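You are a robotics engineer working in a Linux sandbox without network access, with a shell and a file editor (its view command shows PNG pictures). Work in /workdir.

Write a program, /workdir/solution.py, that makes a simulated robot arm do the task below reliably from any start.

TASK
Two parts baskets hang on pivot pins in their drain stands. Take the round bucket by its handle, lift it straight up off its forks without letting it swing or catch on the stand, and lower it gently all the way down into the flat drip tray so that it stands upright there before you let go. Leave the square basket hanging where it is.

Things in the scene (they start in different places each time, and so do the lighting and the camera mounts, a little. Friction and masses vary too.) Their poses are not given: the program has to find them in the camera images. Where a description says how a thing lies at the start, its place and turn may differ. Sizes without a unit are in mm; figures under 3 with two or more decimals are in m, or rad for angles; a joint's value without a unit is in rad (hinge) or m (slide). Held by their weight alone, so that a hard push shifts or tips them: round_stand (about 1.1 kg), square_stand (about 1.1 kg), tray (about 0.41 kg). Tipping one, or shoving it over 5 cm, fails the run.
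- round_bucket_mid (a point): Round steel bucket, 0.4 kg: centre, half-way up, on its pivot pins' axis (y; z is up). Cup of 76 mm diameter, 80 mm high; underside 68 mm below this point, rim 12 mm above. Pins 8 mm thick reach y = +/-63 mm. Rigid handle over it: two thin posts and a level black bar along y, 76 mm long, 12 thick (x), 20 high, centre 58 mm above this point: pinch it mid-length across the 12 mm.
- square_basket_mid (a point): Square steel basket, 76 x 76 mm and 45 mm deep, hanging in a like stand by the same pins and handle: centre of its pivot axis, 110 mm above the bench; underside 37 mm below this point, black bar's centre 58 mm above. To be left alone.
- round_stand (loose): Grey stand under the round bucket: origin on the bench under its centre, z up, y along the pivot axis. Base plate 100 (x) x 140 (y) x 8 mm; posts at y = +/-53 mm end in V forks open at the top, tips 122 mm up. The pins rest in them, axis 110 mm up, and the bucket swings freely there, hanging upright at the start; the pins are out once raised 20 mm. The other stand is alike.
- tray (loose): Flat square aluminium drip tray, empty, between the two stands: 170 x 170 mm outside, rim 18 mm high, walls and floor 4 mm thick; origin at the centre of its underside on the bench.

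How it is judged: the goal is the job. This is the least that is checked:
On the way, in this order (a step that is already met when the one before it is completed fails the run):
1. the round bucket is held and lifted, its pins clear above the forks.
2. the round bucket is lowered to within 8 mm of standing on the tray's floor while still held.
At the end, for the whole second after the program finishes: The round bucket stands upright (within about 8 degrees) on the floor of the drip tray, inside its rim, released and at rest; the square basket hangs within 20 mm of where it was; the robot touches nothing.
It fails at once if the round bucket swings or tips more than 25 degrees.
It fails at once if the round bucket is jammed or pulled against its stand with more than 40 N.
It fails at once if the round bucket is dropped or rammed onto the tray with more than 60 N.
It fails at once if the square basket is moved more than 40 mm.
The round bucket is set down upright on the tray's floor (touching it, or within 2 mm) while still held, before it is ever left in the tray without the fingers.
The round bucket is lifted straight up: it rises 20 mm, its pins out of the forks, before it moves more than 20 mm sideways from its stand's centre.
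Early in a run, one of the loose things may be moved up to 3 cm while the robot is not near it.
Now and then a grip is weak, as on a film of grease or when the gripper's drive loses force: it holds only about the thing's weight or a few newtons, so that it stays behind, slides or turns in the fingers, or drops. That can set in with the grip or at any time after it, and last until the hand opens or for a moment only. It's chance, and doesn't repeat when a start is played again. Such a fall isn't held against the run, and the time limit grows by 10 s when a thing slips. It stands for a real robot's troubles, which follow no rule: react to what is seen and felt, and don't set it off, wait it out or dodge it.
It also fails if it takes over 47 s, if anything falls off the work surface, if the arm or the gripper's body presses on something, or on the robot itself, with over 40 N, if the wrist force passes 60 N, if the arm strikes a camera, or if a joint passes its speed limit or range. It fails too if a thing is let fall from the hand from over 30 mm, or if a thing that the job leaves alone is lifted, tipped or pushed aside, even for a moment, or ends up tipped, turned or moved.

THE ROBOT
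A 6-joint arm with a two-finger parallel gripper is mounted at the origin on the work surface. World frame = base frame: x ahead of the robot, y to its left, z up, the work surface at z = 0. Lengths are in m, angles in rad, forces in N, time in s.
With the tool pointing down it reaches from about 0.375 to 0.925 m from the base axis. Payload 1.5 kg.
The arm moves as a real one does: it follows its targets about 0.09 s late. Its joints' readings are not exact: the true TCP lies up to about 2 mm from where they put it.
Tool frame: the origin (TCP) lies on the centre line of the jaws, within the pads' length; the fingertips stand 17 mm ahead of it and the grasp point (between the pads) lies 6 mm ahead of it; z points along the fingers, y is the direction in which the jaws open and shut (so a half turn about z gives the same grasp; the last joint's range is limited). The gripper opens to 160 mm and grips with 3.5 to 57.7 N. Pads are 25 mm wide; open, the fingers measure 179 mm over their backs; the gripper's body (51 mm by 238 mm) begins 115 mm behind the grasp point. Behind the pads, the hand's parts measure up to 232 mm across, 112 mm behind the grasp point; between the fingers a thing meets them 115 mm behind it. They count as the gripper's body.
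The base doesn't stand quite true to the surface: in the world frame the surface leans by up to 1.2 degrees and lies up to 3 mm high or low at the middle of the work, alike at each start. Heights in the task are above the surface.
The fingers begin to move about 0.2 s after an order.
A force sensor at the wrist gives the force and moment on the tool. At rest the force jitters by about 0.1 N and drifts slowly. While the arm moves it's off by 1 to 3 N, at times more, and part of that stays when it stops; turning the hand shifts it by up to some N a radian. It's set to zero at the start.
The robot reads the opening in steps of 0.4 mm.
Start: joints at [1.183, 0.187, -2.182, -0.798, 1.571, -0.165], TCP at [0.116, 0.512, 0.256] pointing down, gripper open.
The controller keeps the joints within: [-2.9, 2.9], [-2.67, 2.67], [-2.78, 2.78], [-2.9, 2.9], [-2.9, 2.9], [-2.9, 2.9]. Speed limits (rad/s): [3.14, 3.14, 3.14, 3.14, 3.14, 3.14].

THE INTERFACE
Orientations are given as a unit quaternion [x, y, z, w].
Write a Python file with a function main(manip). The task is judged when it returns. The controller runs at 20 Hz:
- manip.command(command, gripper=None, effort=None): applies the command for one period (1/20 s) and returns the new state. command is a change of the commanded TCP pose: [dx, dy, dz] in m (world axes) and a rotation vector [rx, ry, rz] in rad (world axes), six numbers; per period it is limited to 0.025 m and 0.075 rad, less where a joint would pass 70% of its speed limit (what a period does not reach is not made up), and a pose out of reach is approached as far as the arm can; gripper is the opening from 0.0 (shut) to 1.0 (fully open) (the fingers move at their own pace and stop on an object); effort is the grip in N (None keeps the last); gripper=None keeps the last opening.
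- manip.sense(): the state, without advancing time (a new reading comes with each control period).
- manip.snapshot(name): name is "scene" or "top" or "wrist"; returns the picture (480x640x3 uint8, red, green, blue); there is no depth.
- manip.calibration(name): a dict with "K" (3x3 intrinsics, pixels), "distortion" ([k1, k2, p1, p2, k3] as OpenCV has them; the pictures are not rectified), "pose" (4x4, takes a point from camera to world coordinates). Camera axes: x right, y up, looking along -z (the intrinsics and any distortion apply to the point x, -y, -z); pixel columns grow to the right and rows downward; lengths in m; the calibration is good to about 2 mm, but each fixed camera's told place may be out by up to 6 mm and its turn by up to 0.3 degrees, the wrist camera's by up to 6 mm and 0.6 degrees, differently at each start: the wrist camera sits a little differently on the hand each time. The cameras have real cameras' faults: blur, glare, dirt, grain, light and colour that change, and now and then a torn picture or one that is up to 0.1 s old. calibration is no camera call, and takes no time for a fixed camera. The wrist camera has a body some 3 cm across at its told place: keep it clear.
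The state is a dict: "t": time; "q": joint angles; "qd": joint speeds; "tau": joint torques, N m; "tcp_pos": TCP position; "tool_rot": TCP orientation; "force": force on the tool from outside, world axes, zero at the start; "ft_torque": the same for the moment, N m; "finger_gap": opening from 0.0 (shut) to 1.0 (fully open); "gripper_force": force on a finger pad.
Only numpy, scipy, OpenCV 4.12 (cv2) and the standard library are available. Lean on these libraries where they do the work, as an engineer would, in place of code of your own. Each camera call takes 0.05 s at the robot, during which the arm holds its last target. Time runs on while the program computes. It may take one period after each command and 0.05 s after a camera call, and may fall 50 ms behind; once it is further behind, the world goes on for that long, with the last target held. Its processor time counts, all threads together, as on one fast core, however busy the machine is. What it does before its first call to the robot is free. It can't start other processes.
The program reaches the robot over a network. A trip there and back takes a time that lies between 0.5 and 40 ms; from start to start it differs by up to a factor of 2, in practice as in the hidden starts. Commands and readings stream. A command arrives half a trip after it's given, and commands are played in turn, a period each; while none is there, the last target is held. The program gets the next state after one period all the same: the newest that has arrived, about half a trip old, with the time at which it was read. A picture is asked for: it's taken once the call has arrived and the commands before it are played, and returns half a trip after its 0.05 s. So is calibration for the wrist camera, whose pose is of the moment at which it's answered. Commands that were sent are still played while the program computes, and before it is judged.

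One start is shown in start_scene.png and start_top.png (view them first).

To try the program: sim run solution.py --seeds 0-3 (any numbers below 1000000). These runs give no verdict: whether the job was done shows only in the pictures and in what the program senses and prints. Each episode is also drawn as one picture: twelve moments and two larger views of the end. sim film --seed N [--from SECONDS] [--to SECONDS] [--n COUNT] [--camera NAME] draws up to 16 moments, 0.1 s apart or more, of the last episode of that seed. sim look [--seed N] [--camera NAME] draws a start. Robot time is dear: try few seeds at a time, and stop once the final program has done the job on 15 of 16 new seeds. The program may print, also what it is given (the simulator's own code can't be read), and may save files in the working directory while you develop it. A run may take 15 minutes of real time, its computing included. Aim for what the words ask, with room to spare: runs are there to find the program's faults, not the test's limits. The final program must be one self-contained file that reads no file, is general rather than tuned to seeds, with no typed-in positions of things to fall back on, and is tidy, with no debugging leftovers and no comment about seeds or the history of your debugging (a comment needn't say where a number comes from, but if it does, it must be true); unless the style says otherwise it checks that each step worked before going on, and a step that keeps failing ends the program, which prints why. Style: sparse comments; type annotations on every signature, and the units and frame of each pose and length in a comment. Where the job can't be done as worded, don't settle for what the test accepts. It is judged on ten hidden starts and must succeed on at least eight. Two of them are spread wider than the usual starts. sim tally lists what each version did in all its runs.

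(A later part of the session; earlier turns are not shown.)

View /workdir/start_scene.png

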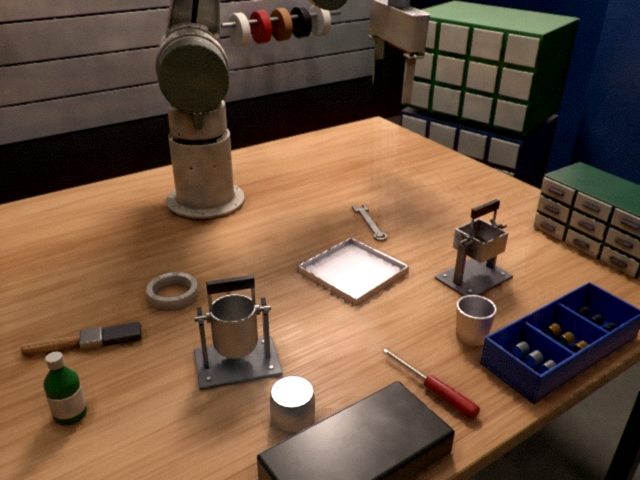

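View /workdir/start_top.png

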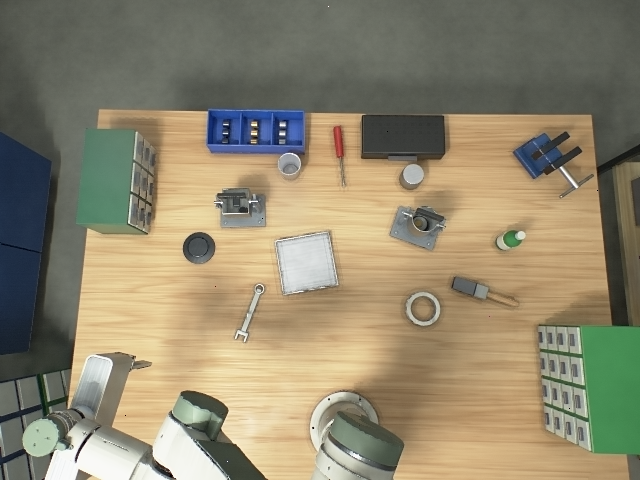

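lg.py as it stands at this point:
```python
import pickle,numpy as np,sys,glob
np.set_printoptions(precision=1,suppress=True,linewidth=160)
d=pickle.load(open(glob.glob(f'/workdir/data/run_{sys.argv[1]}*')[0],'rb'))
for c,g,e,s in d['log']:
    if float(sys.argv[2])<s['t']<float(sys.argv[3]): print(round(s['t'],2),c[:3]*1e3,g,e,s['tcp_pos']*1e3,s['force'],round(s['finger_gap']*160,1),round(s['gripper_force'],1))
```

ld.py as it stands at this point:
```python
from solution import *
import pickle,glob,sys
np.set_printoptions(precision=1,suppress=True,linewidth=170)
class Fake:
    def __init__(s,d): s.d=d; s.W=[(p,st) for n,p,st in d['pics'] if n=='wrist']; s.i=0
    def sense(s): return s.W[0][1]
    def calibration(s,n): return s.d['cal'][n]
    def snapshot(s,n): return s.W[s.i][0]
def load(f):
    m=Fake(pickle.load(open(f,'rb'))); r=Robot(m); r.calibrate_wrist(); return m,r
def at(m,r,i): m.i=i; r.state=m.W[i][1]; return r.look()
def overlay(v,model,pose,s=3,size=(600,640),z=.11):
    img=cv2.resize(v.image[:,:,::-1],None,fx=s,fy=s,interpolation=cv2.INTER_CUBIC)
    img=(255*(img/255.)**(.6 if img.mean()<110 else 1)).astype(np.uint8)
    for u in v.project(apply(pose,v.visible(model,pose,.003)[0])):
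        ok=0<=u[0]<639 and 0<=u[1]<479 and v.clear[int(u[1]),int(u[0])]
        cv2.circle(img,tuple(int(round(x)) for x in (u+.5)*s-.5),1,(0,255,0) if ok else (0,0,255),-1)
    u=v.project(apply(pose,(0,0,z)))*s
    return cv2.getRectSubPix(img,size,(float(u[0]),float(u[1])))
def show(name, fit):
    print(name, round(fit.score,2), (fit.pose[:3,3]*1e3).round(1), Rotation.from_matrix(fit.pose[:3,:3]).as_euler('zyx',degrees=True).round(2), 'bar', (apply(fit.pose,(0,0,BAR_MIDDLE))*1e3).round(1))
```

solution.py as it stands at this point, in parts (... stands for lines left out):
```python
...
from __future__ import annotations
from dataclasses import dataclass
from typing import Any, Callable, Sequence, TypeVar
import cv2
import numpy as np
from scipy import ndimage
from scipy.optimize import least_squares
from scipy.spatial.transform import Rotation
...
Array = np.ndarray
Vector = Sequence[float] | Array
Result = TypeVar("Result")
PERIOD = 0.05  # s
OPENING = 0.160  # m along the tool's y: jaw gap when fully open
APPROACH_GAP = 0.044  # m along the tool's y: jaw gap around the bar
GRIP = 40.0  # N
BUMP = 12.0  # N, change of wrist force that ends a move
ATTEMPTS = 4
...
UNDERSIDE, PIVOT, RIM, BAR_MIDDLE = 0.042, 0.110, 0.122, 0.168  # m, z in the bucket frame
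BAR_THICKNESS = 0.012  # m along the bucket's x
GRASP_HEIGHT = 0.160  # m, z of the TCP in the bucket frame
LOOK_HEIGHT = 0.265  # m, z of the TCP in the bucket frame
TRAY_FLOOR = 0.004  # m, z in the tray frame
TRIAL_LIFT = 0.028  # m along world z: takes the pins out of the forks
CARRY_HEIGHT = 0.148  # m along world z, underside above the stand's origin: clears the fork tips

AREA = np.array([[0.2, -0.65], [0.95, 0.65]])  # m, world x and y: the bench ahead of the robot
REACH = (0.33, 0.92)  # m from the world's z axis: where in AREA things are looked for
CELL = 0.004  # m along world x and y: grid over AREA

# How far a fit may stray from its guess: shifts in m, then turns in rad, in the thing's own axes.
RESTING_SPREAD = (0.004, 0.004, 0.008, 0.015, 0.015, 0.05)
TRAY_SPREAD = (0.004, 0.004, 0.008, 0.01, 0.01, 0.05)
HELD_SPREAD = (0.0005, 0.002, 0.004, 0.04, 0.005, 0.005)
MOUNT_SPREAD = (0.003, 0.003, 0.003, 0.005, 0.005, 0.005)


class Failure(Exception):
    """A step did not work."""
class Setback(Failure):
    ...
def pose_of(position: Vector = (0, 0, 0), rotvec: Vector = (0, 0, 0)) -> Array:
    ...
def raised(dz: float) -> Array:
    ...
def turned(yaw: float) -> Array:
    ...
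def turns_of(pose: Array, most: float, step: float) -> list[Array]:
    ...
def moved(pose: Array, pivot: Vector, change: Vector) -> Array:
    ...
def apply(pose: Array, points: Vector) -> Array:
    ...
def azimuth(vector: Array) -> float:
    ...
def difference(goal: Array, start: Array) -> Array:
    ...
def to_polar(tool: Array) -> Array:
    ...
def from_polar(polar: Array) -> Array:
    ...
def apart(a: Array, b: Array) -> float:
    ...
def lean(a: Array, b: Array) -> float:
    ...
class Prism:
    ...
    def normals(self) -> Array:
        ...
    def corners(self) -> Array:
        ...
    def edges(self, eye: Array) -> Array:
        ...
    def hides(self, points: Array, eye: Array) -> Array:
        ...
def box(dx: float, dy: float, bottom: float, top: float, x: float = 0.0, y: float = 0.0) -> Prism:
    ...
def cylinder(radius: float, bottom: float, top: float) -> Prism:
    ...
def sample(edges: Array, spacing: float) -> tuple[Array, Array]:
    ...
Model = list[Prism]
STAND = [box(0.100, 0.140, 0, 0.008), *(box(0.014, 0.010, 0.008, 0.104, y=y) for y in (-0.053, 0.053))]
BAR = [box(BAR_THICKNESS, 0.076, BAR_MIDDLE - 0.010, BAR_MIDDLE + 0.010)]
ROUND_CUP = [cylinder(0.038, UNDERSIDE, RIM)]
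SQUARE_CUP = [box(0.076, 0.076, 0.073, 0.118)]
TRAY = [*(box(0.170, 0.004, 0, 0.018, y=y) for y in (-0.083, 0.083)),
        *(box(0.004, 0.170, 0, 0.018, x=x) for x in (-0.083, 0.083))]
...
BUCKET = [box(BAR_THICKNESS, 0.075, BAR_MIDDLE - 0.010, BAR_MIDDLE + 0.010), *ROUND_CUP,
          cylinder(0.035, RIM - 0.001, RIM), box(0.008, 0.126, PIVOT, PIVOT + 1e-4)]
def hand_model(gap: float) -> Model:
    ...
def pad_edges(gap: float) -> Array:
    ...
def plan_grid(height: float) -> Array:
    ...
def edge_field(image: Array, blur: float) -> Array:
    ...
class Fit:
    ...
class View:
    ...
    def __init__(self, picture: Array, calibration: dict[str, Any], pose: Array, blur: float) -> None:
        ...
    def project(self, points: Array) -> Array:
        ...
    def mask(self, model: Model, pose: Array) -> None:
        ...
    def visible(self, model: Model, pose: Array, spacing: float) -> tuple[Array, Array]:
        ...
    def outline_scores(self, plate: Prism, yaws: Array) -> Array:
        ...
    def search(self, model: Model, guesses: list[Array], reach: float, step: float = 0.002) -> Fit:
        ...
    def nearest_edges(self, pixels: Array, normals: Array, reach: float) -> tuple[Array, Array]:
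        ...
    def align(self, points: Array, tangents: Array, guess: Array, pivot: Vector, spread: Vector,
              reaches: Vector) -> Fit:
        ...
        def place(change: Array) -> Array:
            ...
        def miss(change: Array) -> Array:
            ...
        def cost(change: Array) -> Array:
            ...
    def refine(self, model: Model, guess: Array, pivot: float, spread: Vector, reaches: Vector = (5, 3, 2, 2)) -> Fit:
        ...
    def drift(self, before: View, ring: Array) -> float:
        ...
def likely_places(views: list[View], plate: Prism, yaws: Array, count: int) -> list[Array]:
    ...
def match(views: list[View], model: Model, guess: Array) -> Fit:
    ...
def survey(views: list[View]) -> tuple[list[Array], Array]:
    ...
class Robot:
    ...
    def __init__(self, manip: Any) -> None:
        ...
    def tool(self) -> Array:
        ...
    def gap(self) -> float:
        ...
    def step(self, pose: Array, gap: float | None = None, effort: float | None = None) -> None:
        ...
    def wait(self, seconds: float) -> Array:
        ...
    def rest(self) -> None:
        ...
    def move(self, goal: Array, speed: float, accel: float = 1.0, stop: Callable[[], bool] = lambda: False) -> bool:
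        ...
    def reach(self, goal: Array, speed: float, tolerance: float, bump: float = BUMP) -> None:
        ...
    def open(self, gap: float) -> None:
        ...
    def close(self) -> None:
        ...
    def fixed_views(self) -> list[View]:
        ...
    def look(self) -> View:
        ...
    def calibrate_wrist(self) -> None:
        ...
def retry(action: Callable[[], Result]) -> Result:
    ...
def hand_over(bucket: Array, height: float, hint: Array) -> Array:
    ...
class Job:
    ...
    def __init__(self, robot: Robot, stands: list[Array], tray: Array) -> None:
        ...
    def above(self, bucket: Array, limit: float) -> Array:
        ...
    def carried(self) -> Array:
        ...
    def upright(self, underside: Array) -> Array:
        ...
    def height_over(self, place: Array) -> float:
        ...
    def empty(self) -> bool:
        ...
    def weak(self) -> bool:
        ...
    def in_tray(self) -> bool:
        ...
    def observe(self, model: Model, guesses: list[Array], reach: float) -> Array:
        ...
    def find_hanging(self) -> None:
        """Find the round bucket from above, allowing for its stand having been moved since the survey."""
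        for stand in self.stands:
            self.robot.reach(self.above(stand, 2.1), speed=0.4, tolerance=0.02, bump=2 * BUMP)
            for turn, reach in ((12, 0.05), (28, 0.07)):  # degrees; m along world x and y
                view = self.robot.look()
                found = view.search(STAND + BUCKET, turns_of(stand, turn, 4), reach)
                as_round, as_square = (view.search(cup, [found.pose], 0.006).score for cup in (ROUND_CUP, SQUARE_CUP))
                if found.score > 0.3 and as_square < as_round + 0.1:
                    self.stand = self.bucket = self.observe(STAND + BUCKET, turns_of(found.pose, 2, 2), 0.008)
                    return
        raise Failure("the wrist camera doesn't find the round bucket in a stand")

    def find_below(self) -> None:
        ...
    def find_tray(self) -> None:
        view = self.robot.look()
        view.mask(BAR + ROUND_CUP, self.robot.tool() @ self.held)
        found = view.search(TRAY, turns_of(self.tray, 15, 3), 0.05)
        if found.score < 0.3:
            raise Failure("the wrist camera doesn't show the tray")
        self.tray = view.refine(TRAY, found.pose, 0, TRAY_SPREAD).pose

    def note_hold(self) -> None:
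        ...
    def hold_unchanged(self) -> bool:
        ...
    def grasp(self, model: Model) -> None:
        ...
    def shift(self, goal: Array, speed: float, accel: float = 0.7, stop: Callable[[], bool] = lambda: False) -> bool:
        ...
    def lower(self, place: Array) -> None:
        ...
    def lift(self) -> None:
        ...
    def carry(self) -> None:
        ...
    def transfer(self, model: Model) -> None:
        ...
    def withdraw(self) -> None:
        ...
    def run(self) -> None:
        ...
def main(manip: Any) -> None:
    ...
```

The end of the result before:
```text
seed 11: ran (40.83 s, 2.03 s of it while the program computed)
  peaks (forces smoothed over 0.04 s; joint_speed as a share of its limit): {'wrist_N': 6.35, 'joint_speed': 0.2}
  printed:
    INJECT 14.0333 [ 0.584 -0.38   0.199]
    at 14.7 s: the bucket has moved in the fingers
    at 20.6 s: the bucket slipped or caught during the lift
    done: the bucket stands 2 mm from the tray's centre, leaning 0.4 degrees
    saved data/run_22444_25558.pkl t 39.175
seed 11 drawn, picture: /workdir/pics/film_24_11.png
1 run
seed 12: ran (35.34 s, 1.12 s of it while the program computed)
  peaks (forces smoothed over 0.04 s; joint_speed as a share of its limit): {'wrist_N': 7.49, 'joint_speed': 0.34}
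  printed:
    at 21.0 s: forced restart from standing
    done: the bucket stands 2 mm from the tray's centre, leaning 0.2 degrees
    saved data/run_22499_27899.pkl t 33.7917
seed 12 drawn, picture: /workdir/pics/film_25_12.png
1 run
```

```bash
cd /workdir; python3 lg.py 22444 0 40 | awk 'NR%6==0'
```

View /workdir/pics/film_24_11.png

```text
0.3 [0. 0. 0.] None None [113.7 506.4 247.9] [ 0.  -0.2 -0.2] 160.1 0.0
2.08 [ 2.4 -0.1  0. ] None None [118.  508.8 251.1] [-0.4  0.2  0.1] 160.1 0.0
2.38 [ 5.  -0.5  0.1] None None [138.5 510.2 256. ] [ 0.  -0.1 -0.3] 160.1 0.0
2.67 [ 7.4 -1.3  0.1] None None [172.8 506.2 256.4] [-0.5 -0.2 -0.2] 160.1 0.0
2.98 [ 9.5 -2.7  0.2] None None [220.8 496.2 257.2] [-0.4 -0.2  0.1] 160.1 0.0
3.27 [11.1 -4.7  0.2] None None [280.7 477.  258. ] [-0.1  0.2 -0.7] 160.1 0.0
3.58 [12.  -7.2  0.2] None None [349.  445.  259.1] [-0.7 -0.5  0.1] 160.1 0.0
3.88 [ 11.9 -10.    0.2] None None [421.1 397.3 260.2] [-0.   0.7 -0.7] 160.1 0.0
4.17 [ 10.8 -12.7   0.2] None None [491.1 332.8 261.4] [-0.6  0.  -0.8] 160.1 0.0
4.47 [  8.9 -15.    0.3] None None [553.  252.5 262.6] [0.4 0.7 0.1] 160.1 0.0
4.78 [  6.2 -16.4   0.2] None None [601.7 159.7 263.9] [-0.4  0.9 -0.2] 160.1 0.0
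5.08 [  3.3 -16.8   0.2] None None [633.9  60.  265. ] [-0.7 -0.7 -0.1] 160.1 0.0
5.38 [  0.6 -16.1   0.2] None None [648.8 -40.2 266.1] [-0.5  0.3 -0. ] 160.1 0.0
5.67 [ -1.5 -14.4   0.2] None None [ 648.4 -134.3  267.2] [-0.  -0.6 -1.2] 160.1 0.0
5.97 [ -2.8 -12.    0.2] None None [ 636.8 -216.9  268. ] [-0.1 -0.6 -0.6] 160.1 0.0
6.28 [-3.1 -9.1  0.1] None None [ 619.2 -284.2  268.7] [-0.  -0.7 -0.3] 160.1 0.0
6.58 [-2.5 -6.   0.1] None None [ 602.2 -333.3  271.4] [-0.  -0.4 -0.3] 160.1 0.0
6.88 [-1.4 -2.9  0. ] None None [ 589.  -364.   272.2] [-0.2 -0.1 -0.1] 160.1 0.0
7.17 [0. 0. 0.] None None [ 583.4 -376.   272.5] [-0.4 -0.5 -0.1] 160.1 0.0
7.47 [0. 0. 0.] None None [ 583.4 -376.   272.5] [-0.  -0.1 -0.2] 160.1 0.0
8.2 [ 0.1 -1.3 -1.8] None None [ 583.4 -376.4  272.6] [-0.2  0.2 -0.4] 160.1 0.0
8.5 [0. 0. 0.] None None [ 582.3 -380.8  262.6] [-0.4  0.  -1.5] 119.7 0.0
8.8 [0. 0. 0.] None None [ 583.3 -381.6  264.7] [-0.3 -0.2 -0. ] 58.7 0.0
9.1 [ 0.   0.  -2.6] None None [ 584.2 -382.2  265.3] [-0.1 -0.5  0.3] 44.2 0.0
9.4 [ 0.1  0.  -5.8] None None [ 583.8 -381.7  241.5] [ 0.   0.2 -0.2] 43.8 0.0
9.7 [ 0.1  0.  -6.1] None None [ 584.5 -381.1  204.6] [ 0.  -0.7 -0.5] 43.8 0.0
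10.0 [ 0.1  0.  -3.3] None None [ 585.1 -380.8  172. ] [-0.   0.2 -0.6] 43.8 0.0
10.3 [0. 0. 0.] None None [ 585.5 -380.8  160.1] [ 0.  -0.3 -0.4] 43.8 0.0
10.6 [0. 0. 0.] None None [ 585.9 -381.   160.6] [ 0.1 -0.3  0. ] 43.8 0.0
11.14 [0. 0. 0.] None None [ 584.9 -379.1  158.7] [ 0.   0.6 -0.9] 43.8 0.0
11.44 [0. 0. 0.] None None [ 584.3 -381.1  159.4] [-0.3 -0.4 -0.4] 43.8 0.0
11.74 [0. 0. 0.] None None [ 584.5 -381.1  159.6] [ 0.1 -0.3 -0.4] 43.8 0.0
12.04 [0. 0. 0.] None None [ 584.6 -381.2  159.8] [ 0.9 -0.8 -1.5] 11.8 10.0
12.34 [0. 0. 0.] None None [ 584.7 -381.3  159.8] [ 0.6 -0.6 -0.7] 11.4 40.0
12.77 [ 0.  -0.   2.4] None None [ 583.8 -380.3  161.1] [ 1.1 -0.5 -4.4] 11.4 40.0
13.07 [ 0.  -0.   2.4] None None [ 584.6 -381.6  179.1] [-0.4 -0.6 -3.8] 11.4 40.0
13.37 [0. 0. 0.] None None [ 584.9 -381.4  188.3] [-0.  -0.1 -4.1] 11.4 40.0
13.67 [0. 0. 0.] None None [ 584.5 -381.2  187.7] [-0.3 -0.2 -4.6] 11.4 40.0
14.03 [0.  0.  7.5] None None [ 583.5 -380.3  199.3] [-0.4  0.7 -5.5] 11.4 40.0
14.33 [0. 0. 0.] None None [ 585.5 -382.2  250.2] [-1.  -0.8 -5.6] 11.8 40.0
14.63 [0. 0. 0.] None None [ 584.  -380.6  251.9] [-0.1  0.  -4.8] 11.8 39.9
15.35 [-0.2 -0.4 -3. ] None None [ 585.1 -381.3  252.4] [-0.2  0.3 -3.5] 11.8 39.9
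15.65 [0. 0. 0.] None None [ 582.7 -383.7  236.3] [-0.3 -0.4 -5.4] 11.8 39.9
15.95 [0. 0. 0.] None None [ 584.  -383.7  238.3] [ 0.3 -0.1 -4.1] 11.8 39.9
16.32 [ 0.   0.  -1.6] None None [ 583.7 -383.4  237.9] [-0.3  0.1 -4. ] 11.8 39.9
16.62 [ 0.   0.  -2.9] None None [ 583.6 -382.9  223.8] [-0.4  0.3 -4.5] 11.8 39.9
16.92 [ 0.   0.  -1.2] None None [ 583.6 -383.   208.2] [-0.1  0.  -4.6] 11.8 39.9
17.22 [0. 0. 0.] None None [ 584.  -383.3  205.4] [ 0.1 -0.5 -3.9] 11.8 39.9
17.58 [0. 0. 0.] None None [ 583.9 -383.2  205.2] [-0.  -0.2 -4.4] 11.8 39.9
17.88 [ 0.   0.  -0.5] None None [ 583.8 -383.2  203.5] [ 0.  -0.4 -3.9] 11.8 39.9
18.18 [ 0.   0.  -0.5] None None [ 583.8 -383.2  200.2] [ 0.1 -0.5 -4.2] 11.8 39.9
18.48 [ 0.   0.  -0.5] None None [ 583.8 -383.2  197.1] [-0.  -0.3 -4.3] 11.8 39.9
18.78 [ 0.   0.  -0.5] None None [ 583.8 -383.2  194.1] [-0.1 -0.1 -4.1] 11.8 39.9
19.08 [ 0.   0.  -0.5] None None [ 583.8 -383.2  191.1] [-0.1 -0.1 -4.2] 11.8 39.9
19.38 [ 0.   0.  -0.5] None None [ 583.8 -383.2  188.1] [-0.1 -0.1 -4.4] 11.8 39.9
19.68 [ 0.   0.  -0.5] None None [ 583.8 -383.2  185.1] [-0.  -0.3 -4.2] 11.8 39.9
19.98 [ 0.   0.  -0.5] None None [ 583.8 -383.2  182.1] [-0.1 -0.3 -4.3] 11.8 39.9
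20.28 [ 0.   0.  -0.5] None None [ 583.8 -383.2  179.1] [-0.1 -0.2 -4. ] 11.8 39.9
20.58 [0. 0. 0.] None None [ 584.4 -383.6  177.9] [-2.   2.   2.5] 11.8 40.0
20.88 [0. 0. 0.] None None [ 584.1 -383.4  177. ] [-0.5 -0.4 -0.6] 22.9 0.0
21.18 [0.  0.  5.5] None None [ 583.  -382.3  176.3] [ 0.5 -0.5 -0.6] 43.8 0.0
21.48 [0.  0.  7.1] None None [ 584.  -383.2  221.5] [ 0.4 -0.6  0.2] 43.8 0.0
21.78 [0. 0. 0.] None None [ 584.  -383.2  246.4] [-0.7  0.  -0.7] 43.8 0.0
22.08 [0. 0. 0.] None None [ 583.5 -382.9  244.8] [-0.1 -0.1  0. ] 43.8 0.0
22.57 [0.  0.8 4.2] None None [ 582.5 -383.7  247.7] [-0.4 -1.3 -1.6] 43.8 0.0
22.87 [ 0.  -0.  -1.1] None None [ 585.  -379.2  266.5] [ 0.3 -0.2  0.2] 43.8 0.0
23.17 [ 0.1 -0.  -5. ] None None [ 584.6 -379.5  250.7] [-0.4  0.1  0.1] 43.8 0.0
23.47 [ 0.1 -0.1 -6.3] None None [ 584.9 -380.1  216.6] [0.2 0.1 0.2] 43.8 0.0
23.77 [ 0.1 -0.  -4.5] None None [ 585.3 -380.5  180.2] [-0.5  0.1 -0.1] 43.8 0.0
24.07 [ 0.  -0.  -0.4] None None [ 585.8 -380.9  160.4] [ 0.1  0.  -0.7] 43.8 0.0
24.37 [0. 0. 0.] None None [ 586.1 -381.2  159.6] [-0.3  0.1 -0.4] 43.8 0.0
24.79 [-0.3  0.6 -0.3] None None [ 586.1 -380.9  159.6] [-0.1 -0.5  0.7] 43.8 0.0
25.09 [0. 0. 0.] None None [ 585.6 -379.4  158.7] [-0.2 -0.4 -0.5] 43.8 0.0
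25.39 [0. 0. 0.] 0.0 10.0 [ 585.6 -379.3  158.8] [-0.2 -0.5 -0.2] 43.8 0.0
25.69 [0. 0. 0.] None None [ 585.6 -379.3  158.9] [-0.1 -0.2 -0.1] 23.6 0.0
25.99 [0. 0. 0.] None None [ 585.8 -379.3  159. ] [ 0.6 -0.7 -0.7] 11.4 40.0
26.42 [ 0.  -0.   1.5] None None [ 585.5 -379.2  159.1] [ 1.4 -1.5 -2.6] 11.4 40.0
26.72 [ 0.  -0.   2.9] None None [ 585.  -379.2  171.5] [-0.  -0.2 -4.2] 11.4 40.0
27.02 [ 0.  -0.   0.3] None None [ 585.8 -379.8  186.8] [ 0.1 -0.1 -3.9] 11.4 40.0
27.32 [0. 0. 0.] None None [ 585.6 -379.8  187.5] [ 0.1 -0.4 -4. ] 11.4 40.0
27.68 [0.  0.  2.6] None None [ 585.5 -379.6  187.3] [-0.2 -0.2 -4.4] 11.4 40.0
27.98 [0.  0.  8.3] None None [ 585.7 -379.9  215.9] [-0.4  0.3 -4.1] 11.4 40.0
28.28 [0.  0.  2.6] None None [ 586.7 -380.6  262.5] [-0.4  0.1 -2.6] 11.4 40.0
28.58 [0. 0. 0.] None None [ 585.4 -379.6  266.2] [-0.1 -0.1 -4.4] 11.4 40.0
28.95 [ 1.6  5.3 -0. ] None None [ 586.4 -375.3  265.2] [-0.  -1.7 -4.8] 11.4 40.0
29.25 [ 2.6 11.3 -0. ] None None [ 599.8 -331.1  266.5] [ 0.2 -1.2 -4.1] 11.4 40.0
29.55 [ 1.5 15.1 -0. ] None None [ 614.3 -255.2  266.8] [-0.1 -0.7 -4.1] 11.4 40.0
29.85 [-0.8 15.6 -0. ] None None [ 619.5 -162.1  267.3] [ 0.9  0.4 -3.4] 11.4 40.0
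30.15 [-2.6 12.9 -0. ] None None [610.9 -71.6 267.7] [-0.3  0.1 -4.2] 11.4 40.0
30.45 [-2.6  8.1 -0. ] None None [594.4  -1.3 268. ] [-0.6  0.4 -4.2] 11.4 40.0
30.75 [-1.   2.4 -0. ] None None [580.8  37.  266.9] [-0.4  0.3 -4.5] 11.4 40.0
31.05 [0. 0. 0.] None None [578.2  43.1 266.6] [-0.1 -0.7 -4.3] 11.4 40.0
31.52 [-0.2  5.3 -0. ] None None [577.8  46.9 266.5] [-0.3 -1.8 -3.9] 11.4 40.0
31.82 [0. 0. 0.] None None [576.2  76.7 266.5] [-0.3  1.3 -4.1] 11.4 40.0
32.19 [ 0.  -0.  -0.8] None None [576.3  76.3 266.4] [-0.1 -0.3 -4.3] 11.4 40.0
32.49 [ 0.  -0.  -7.9] None None [577.2  76.  248.1] [-0.3 -0.  -4.1] 11.4 40.0
32.79 [ 0.  -0.  -6.2] None None [576.2  75.9 198.2] [-0.3 -0.4 -4.8] 11.4 40.0
33.09 [0. 0. 0.] None None [575.7  75.9 173.2] [-0.7 -0.3 -5.4] 11.4 40.0
33.39 [0. 0. 0.] None None [577.   75.9 175.6] [-0.1 -0.3 -4.2] 11.4 40.0
33.76 [ 0.   0.  -2.4] None None [577.1  75.9 172.1] [-0.3 -0.4 -3.8] 11.4 40.0
34.06 [ 0.   0.  -2.6] None None [576.2  75.9 154.7] [-0.3 -0.5 -4.5] 11.4 40.0
34.36 [ 0.   0.  -0.3] None None [576.1  75.9 142.3] [-0.1 -0.2 -4.4] 11.4 40.0
34.66 [0. 0. 0.] None None [576.4  75.9 141.8] [-0.4 -0.2 -4.5] 11.4 40.0
35.02 [ 0.   0.  -0.5] None None [576.7  75.9 141.6] [ 0.1 -0.1 -4.1] 11.4 40.0
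35.33 [ 0.   0.  -0.5] None None [576.3  75.9 137.8] [-0.  -0.3 -4.3] 11.4 40.0
35.62 [ 0.   0.  -0.5] None None [576.3  75.9 134.8] [-0.2 -0.1 -4.2] 11.4 40.0
35.92 [ 0.   0.  -0.5] None None [576.3  75.9 131.8] [-0.1 -0.1 -4.2] 11.4 40.0
36.23 [ 0.   0.  -0.5] None None [576.3  75.9 128.8] [-0.1 -0.3 -4.2] 11.4 40.0
36.52 [ 0.   0.  -0.5] None None [576.3  75.9 125.8] [ 0.  -0.1 -4.2] 11.4 40.0
36.83 [ 0.   0.  -0.5] None None [576.3  76.1 122.8] [-0.1 -0.6 -4.3] 11.4 40.0
37.12 [0. 0. 0.] None None [577.5  76.2 121. ] [-1.1  0.4  2.2] 11.4 40.0
37.42 [0. 0. 0.] None None [577.8  76.3 120.9] [-1.   1.   5.8] 11.4 40.0
37.73 [-0.   0.   0.8] None None [576.1  76.1 119.2] [-0.2 -0.2 -0. ] 43.4 0.0
38.02 [0.  0.  8.4] None None [574.7  76.  137.3] [-0.6  0.  -0.7] 43.8 0.0
38.33 [0.  0.  9.1] None None [575.3  76.1 193.6] [ 0.3  0.1 -0.4] 43.8 0.0
38.62 [0.  0.  2.3] None None [575.9  76.1 240.7] [0.4 0.1 0.5] 43.8 0.0
38.92 [0. 0. 0.] None None [575.4  76.1 244.9] [ 0.1 -0.2 -0.1] 43.8 0.0
```

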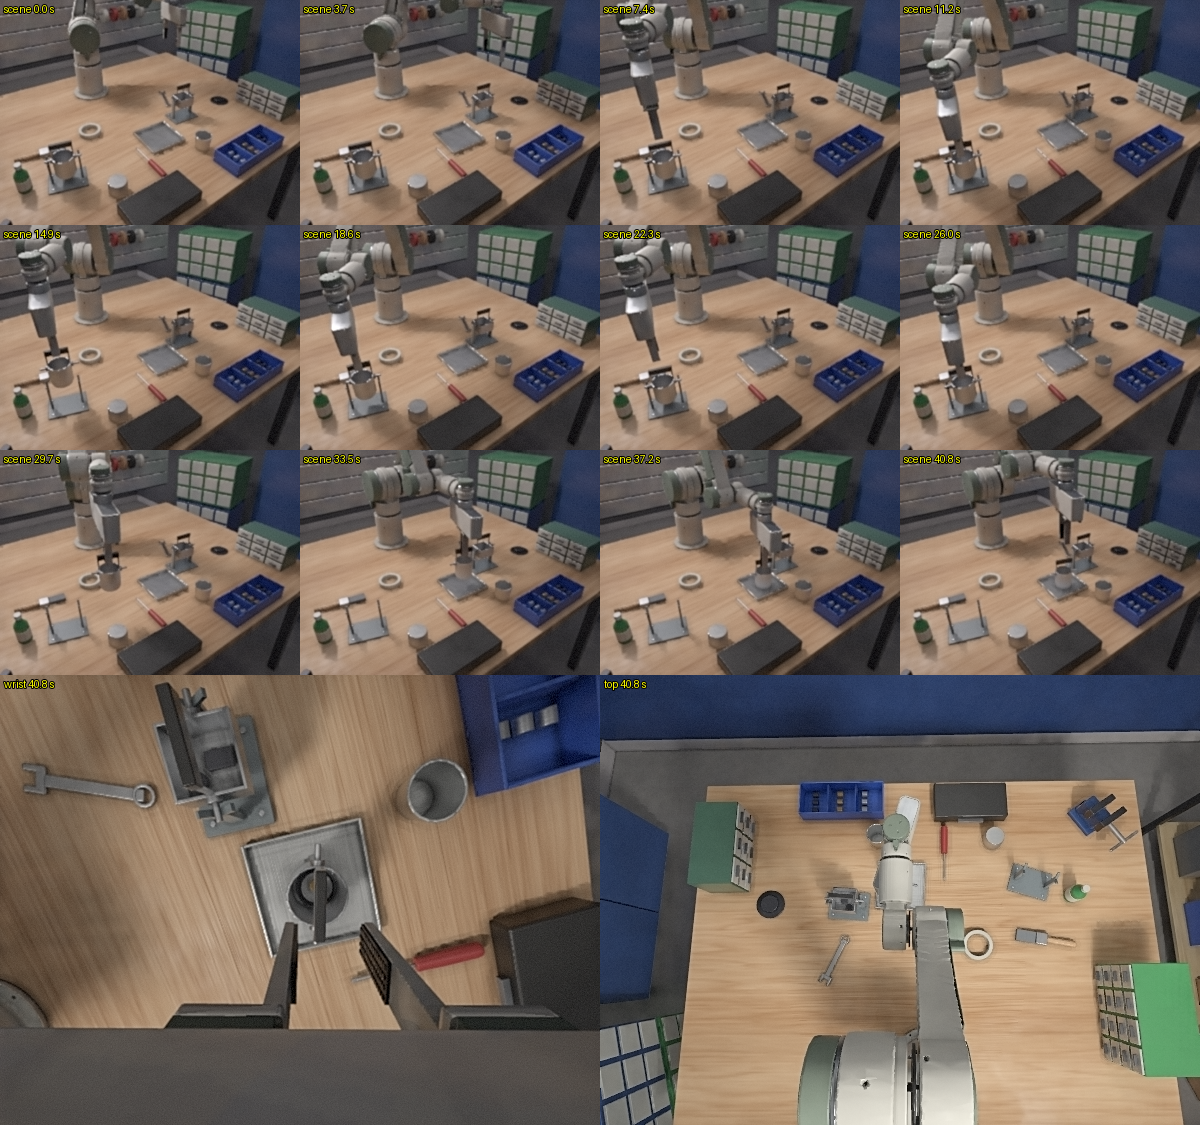

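```bash
cd /workdir; cat > t12.py <<'E'
from ld import *
import io,contextlib
D=[]
for f in sorted(glob.glob('data/run_*')):
    if any(k in f for k in('22006','22134','22171','22248')): continue
    m=Fake(pickle.load(open(f,'rb')))
    m.command=lambda *a,**k: m.W[0][1]
    r=Robot(m); r.calibrate_wrist()
    L=[s for c,g,e,s in m.d['log']]
    hold=[s for s in L if s['gripper_force']>30]; low=hold[-1]['tcp_pos']
    I=[i for i,(p,s) in enumerate(m.W) if s['gripper_force']>30 and s['tcp_pos'][2]>.24 and np.linalg.norm(s['tcp_pos'][:2]-low[:2])<.05]
    J=[i for i,(p,s) in enumerate(m.W) if s['gripper_force']>30 and .15<s['tcp_pos'][2]<.2 and np.linalg.norm(s['tcp_pos'][:2]-low[:2])<.01]
    held=np.array([[0,1,0,0],[1,0,0,0],[0,0,-1,GRASP_HEIGHT],[0,0,0,1.]])
    true=low[2]-(GRASP_HEIGHT-UNDERSIDE)-TRAY_FLOOR
    out=[]
    for i in [I[0]]+J[-1:]:
        v=at(m,r,i); v.mask(BAR+ROUND_CUP,r.tool()@held)
        f0=v.search(TRAY,turns_of(pose_of((*low[:2],0)),45,3),.03)
        o=[v.refine(TRAY,f0.pose,0,TRAY_SPREAD),v.refine(TRAY,f0.pose,0,TRAY_SPREAD,(2,1.5,1.5))]
        sp=(.002,.002,.004,.007,.007,.05)
        o.append(v.refine(TRAY,v.search(TRAY,turns_of(f0.pose,2,1),.003,.001).pose,0,sp,(2,1.5,1.5)))
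        out+=[(x.pose[2,3]-true)*1e3 for x in o]
    print(f[9:14],'true %.1f'%(true*1e3),np.array(out))
E
OPENBLAS_NUM_THREADS=1 python3 t12.py
```

```text
21333 true -6.5 [1.2 1.2 1.1]
21337 true -3.2 [3.  2.5 2.5]
21590 true -3.5 [3.6 3.3 2.7 4.4 4.2 1.8]
21591 true 2.6 [-3.5 -3.6 -3.1 -3.3 -3.7 -3.5]
21592 true -7.6 [7.6 8.  4.7 4.6 7.4 6.1]
21625 true -3.3 [1.2 1.3 1.3 2.1 4.7 0.9]
21943 true -0.9 [-1.2 -0.4 -1.5 -1.5  0.6 -1.5]
22444 true -1.1 [ 9.  -0.2 -0.1  0.5  0.5  0.4]
22499 true -1.0 [ 7.3 -1.2 -1.2]
```

```bash
cd /workdir; python3 - <<'E'
s=open('solution.py').read()
def rep(a,b):
    global s
    assert s.count(a)==1,a
    s=s.replace(a,b)
rep("TRAY_SPREAD = (0.004, 0.004, 0.008, 0.01, 0.01, 0.05)","TRAY_SPREAD = (0.002, 0.002, 0.004, 0.007, 0.007, 0.05)")
rep('''        self.tray = view.refine(TRAY, found.pose, 0, TRAY_SPREAD).pose
''','''        found = view.search(TRAY, turns_of(found.pose, 2, 1), reach=0.003, step=0.001)
        self.tray = view.refine(TRAY, found.pose, 0, TRAY_SPREAD, (2, 1.5, 1.5)).pose
''')
rep("speed=0.4, tolerance=0.02, bump","speed=0.47, tolerance=0.02, bump")
open('solution.py','w').write(s)
E
sim run solution.py --seeds 100-107
```

```text
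seed 100: ran (26.37 s, 0.95 s of it while the program computed)
  peaks (forces smoothed over 0.04 s; joint_speed as a share of its limit): {'wrist_N': 5.58, 'joint_speed': 0.26}
  printed:
    at 8.5 s: the bucket slipped or caught during the lift
    done: the bucket stands 2 mm from the tray's centre, leaning 0.3 degrees
seed 101: ran (22.69 s, 0.62 s of it while the program computed)
  peaks (forces smoothed over 0.04 s; joint_speed as a share of its limit): {'wrist_N': 7.74, 'joint_speed': 0.26}
  printed:
    done: the bucket stands 1 mm from the tray's centre, leaning 1.2 degrees
seed 102: ran (22.04 s, 0.99 s of it while the program computed)
  peaks (forces smoothed over 0.04 s; joint_speed as a share of its limit): {'wrist_N': 7.17, 'joint_speed': 0.23}
  printed:
    done: the bucket stands 1 mm from the tray's centre, leaning 0.3 degrees
seed 103: ran (20.46 s, 0.98 s of it while the program computed)
  peaks (forces smoothed over 0.04 s; joint_speed as a share of its limit): {'wrist_N': 5.87, 'joint_speed': 0.3}
  printed:
    done: the bucket stands 3 mm from the tray's centre, leaning 1.0 degrees
seed 104: ran (20.43 s, 0.82 s of it while the program computed)
  peaks (forces smoothed over 0.04 s; joint_speed as a share of its limit): {'wrist_N': 7.01, 'joint_speed': 0.38}
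  printed:
    done: the bucket stands 2 mm from the tray's centre, leaning 0.5 degrees
seed 105: ran (22.86 s, 0.79 s of it while the program computed)
  peaks (forces smoothed over 0.04 s; joint_speed as a share of its limit): {'wrist_N': 7.57, 'joint_speed': 0.24}
  printed:
    done: the bucket stands 1 mm from the tray's centre, leaning 1.1 degrees
seed 106: ran (22.99 s, 0.75 s of it while the program computed)
  peaks (forces smoothed over 0.04 s; joint_speed as a share of its limit): {'wrist_N': 7.43, 'joint_speed': 0.29}
  printed:
    done: the bucket stands 2 mm from the tray's centre, leaning 0.2 degrees
seed 107: ran (20.99 s, 0.7 s of it while the program computed)
  peaks (forces smoothed over 0.04 s; joint_speed as a share of its limit): {'wrist_N': 7.47, 'joint_speed': 0.32}
  printed:
    done: the bucket stands 5 mm from the tray's centre, leaning 1.0 degrees
seed 100 drawn, picture: /workdir/pics/film_33_100.png
seed 101 drawn, picture: /workdir/pics/film_33_101.png
seed 102 drawn, picture: /workdir/pics/film_33_102.png
seed 103 drawn, picture: /workdir/pics/film_33_103.png
seed 104 drawn, picture: /workdir/pics/film_33_104.png
seed 105 drawn, picture: /workdir/pics/film_33_105.png
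seed 106 drawn, picture: /workdir/pics/film_33_106.png
seed 107 drawn, picture: /workdir/pics/film_33_107.png
8 run
```

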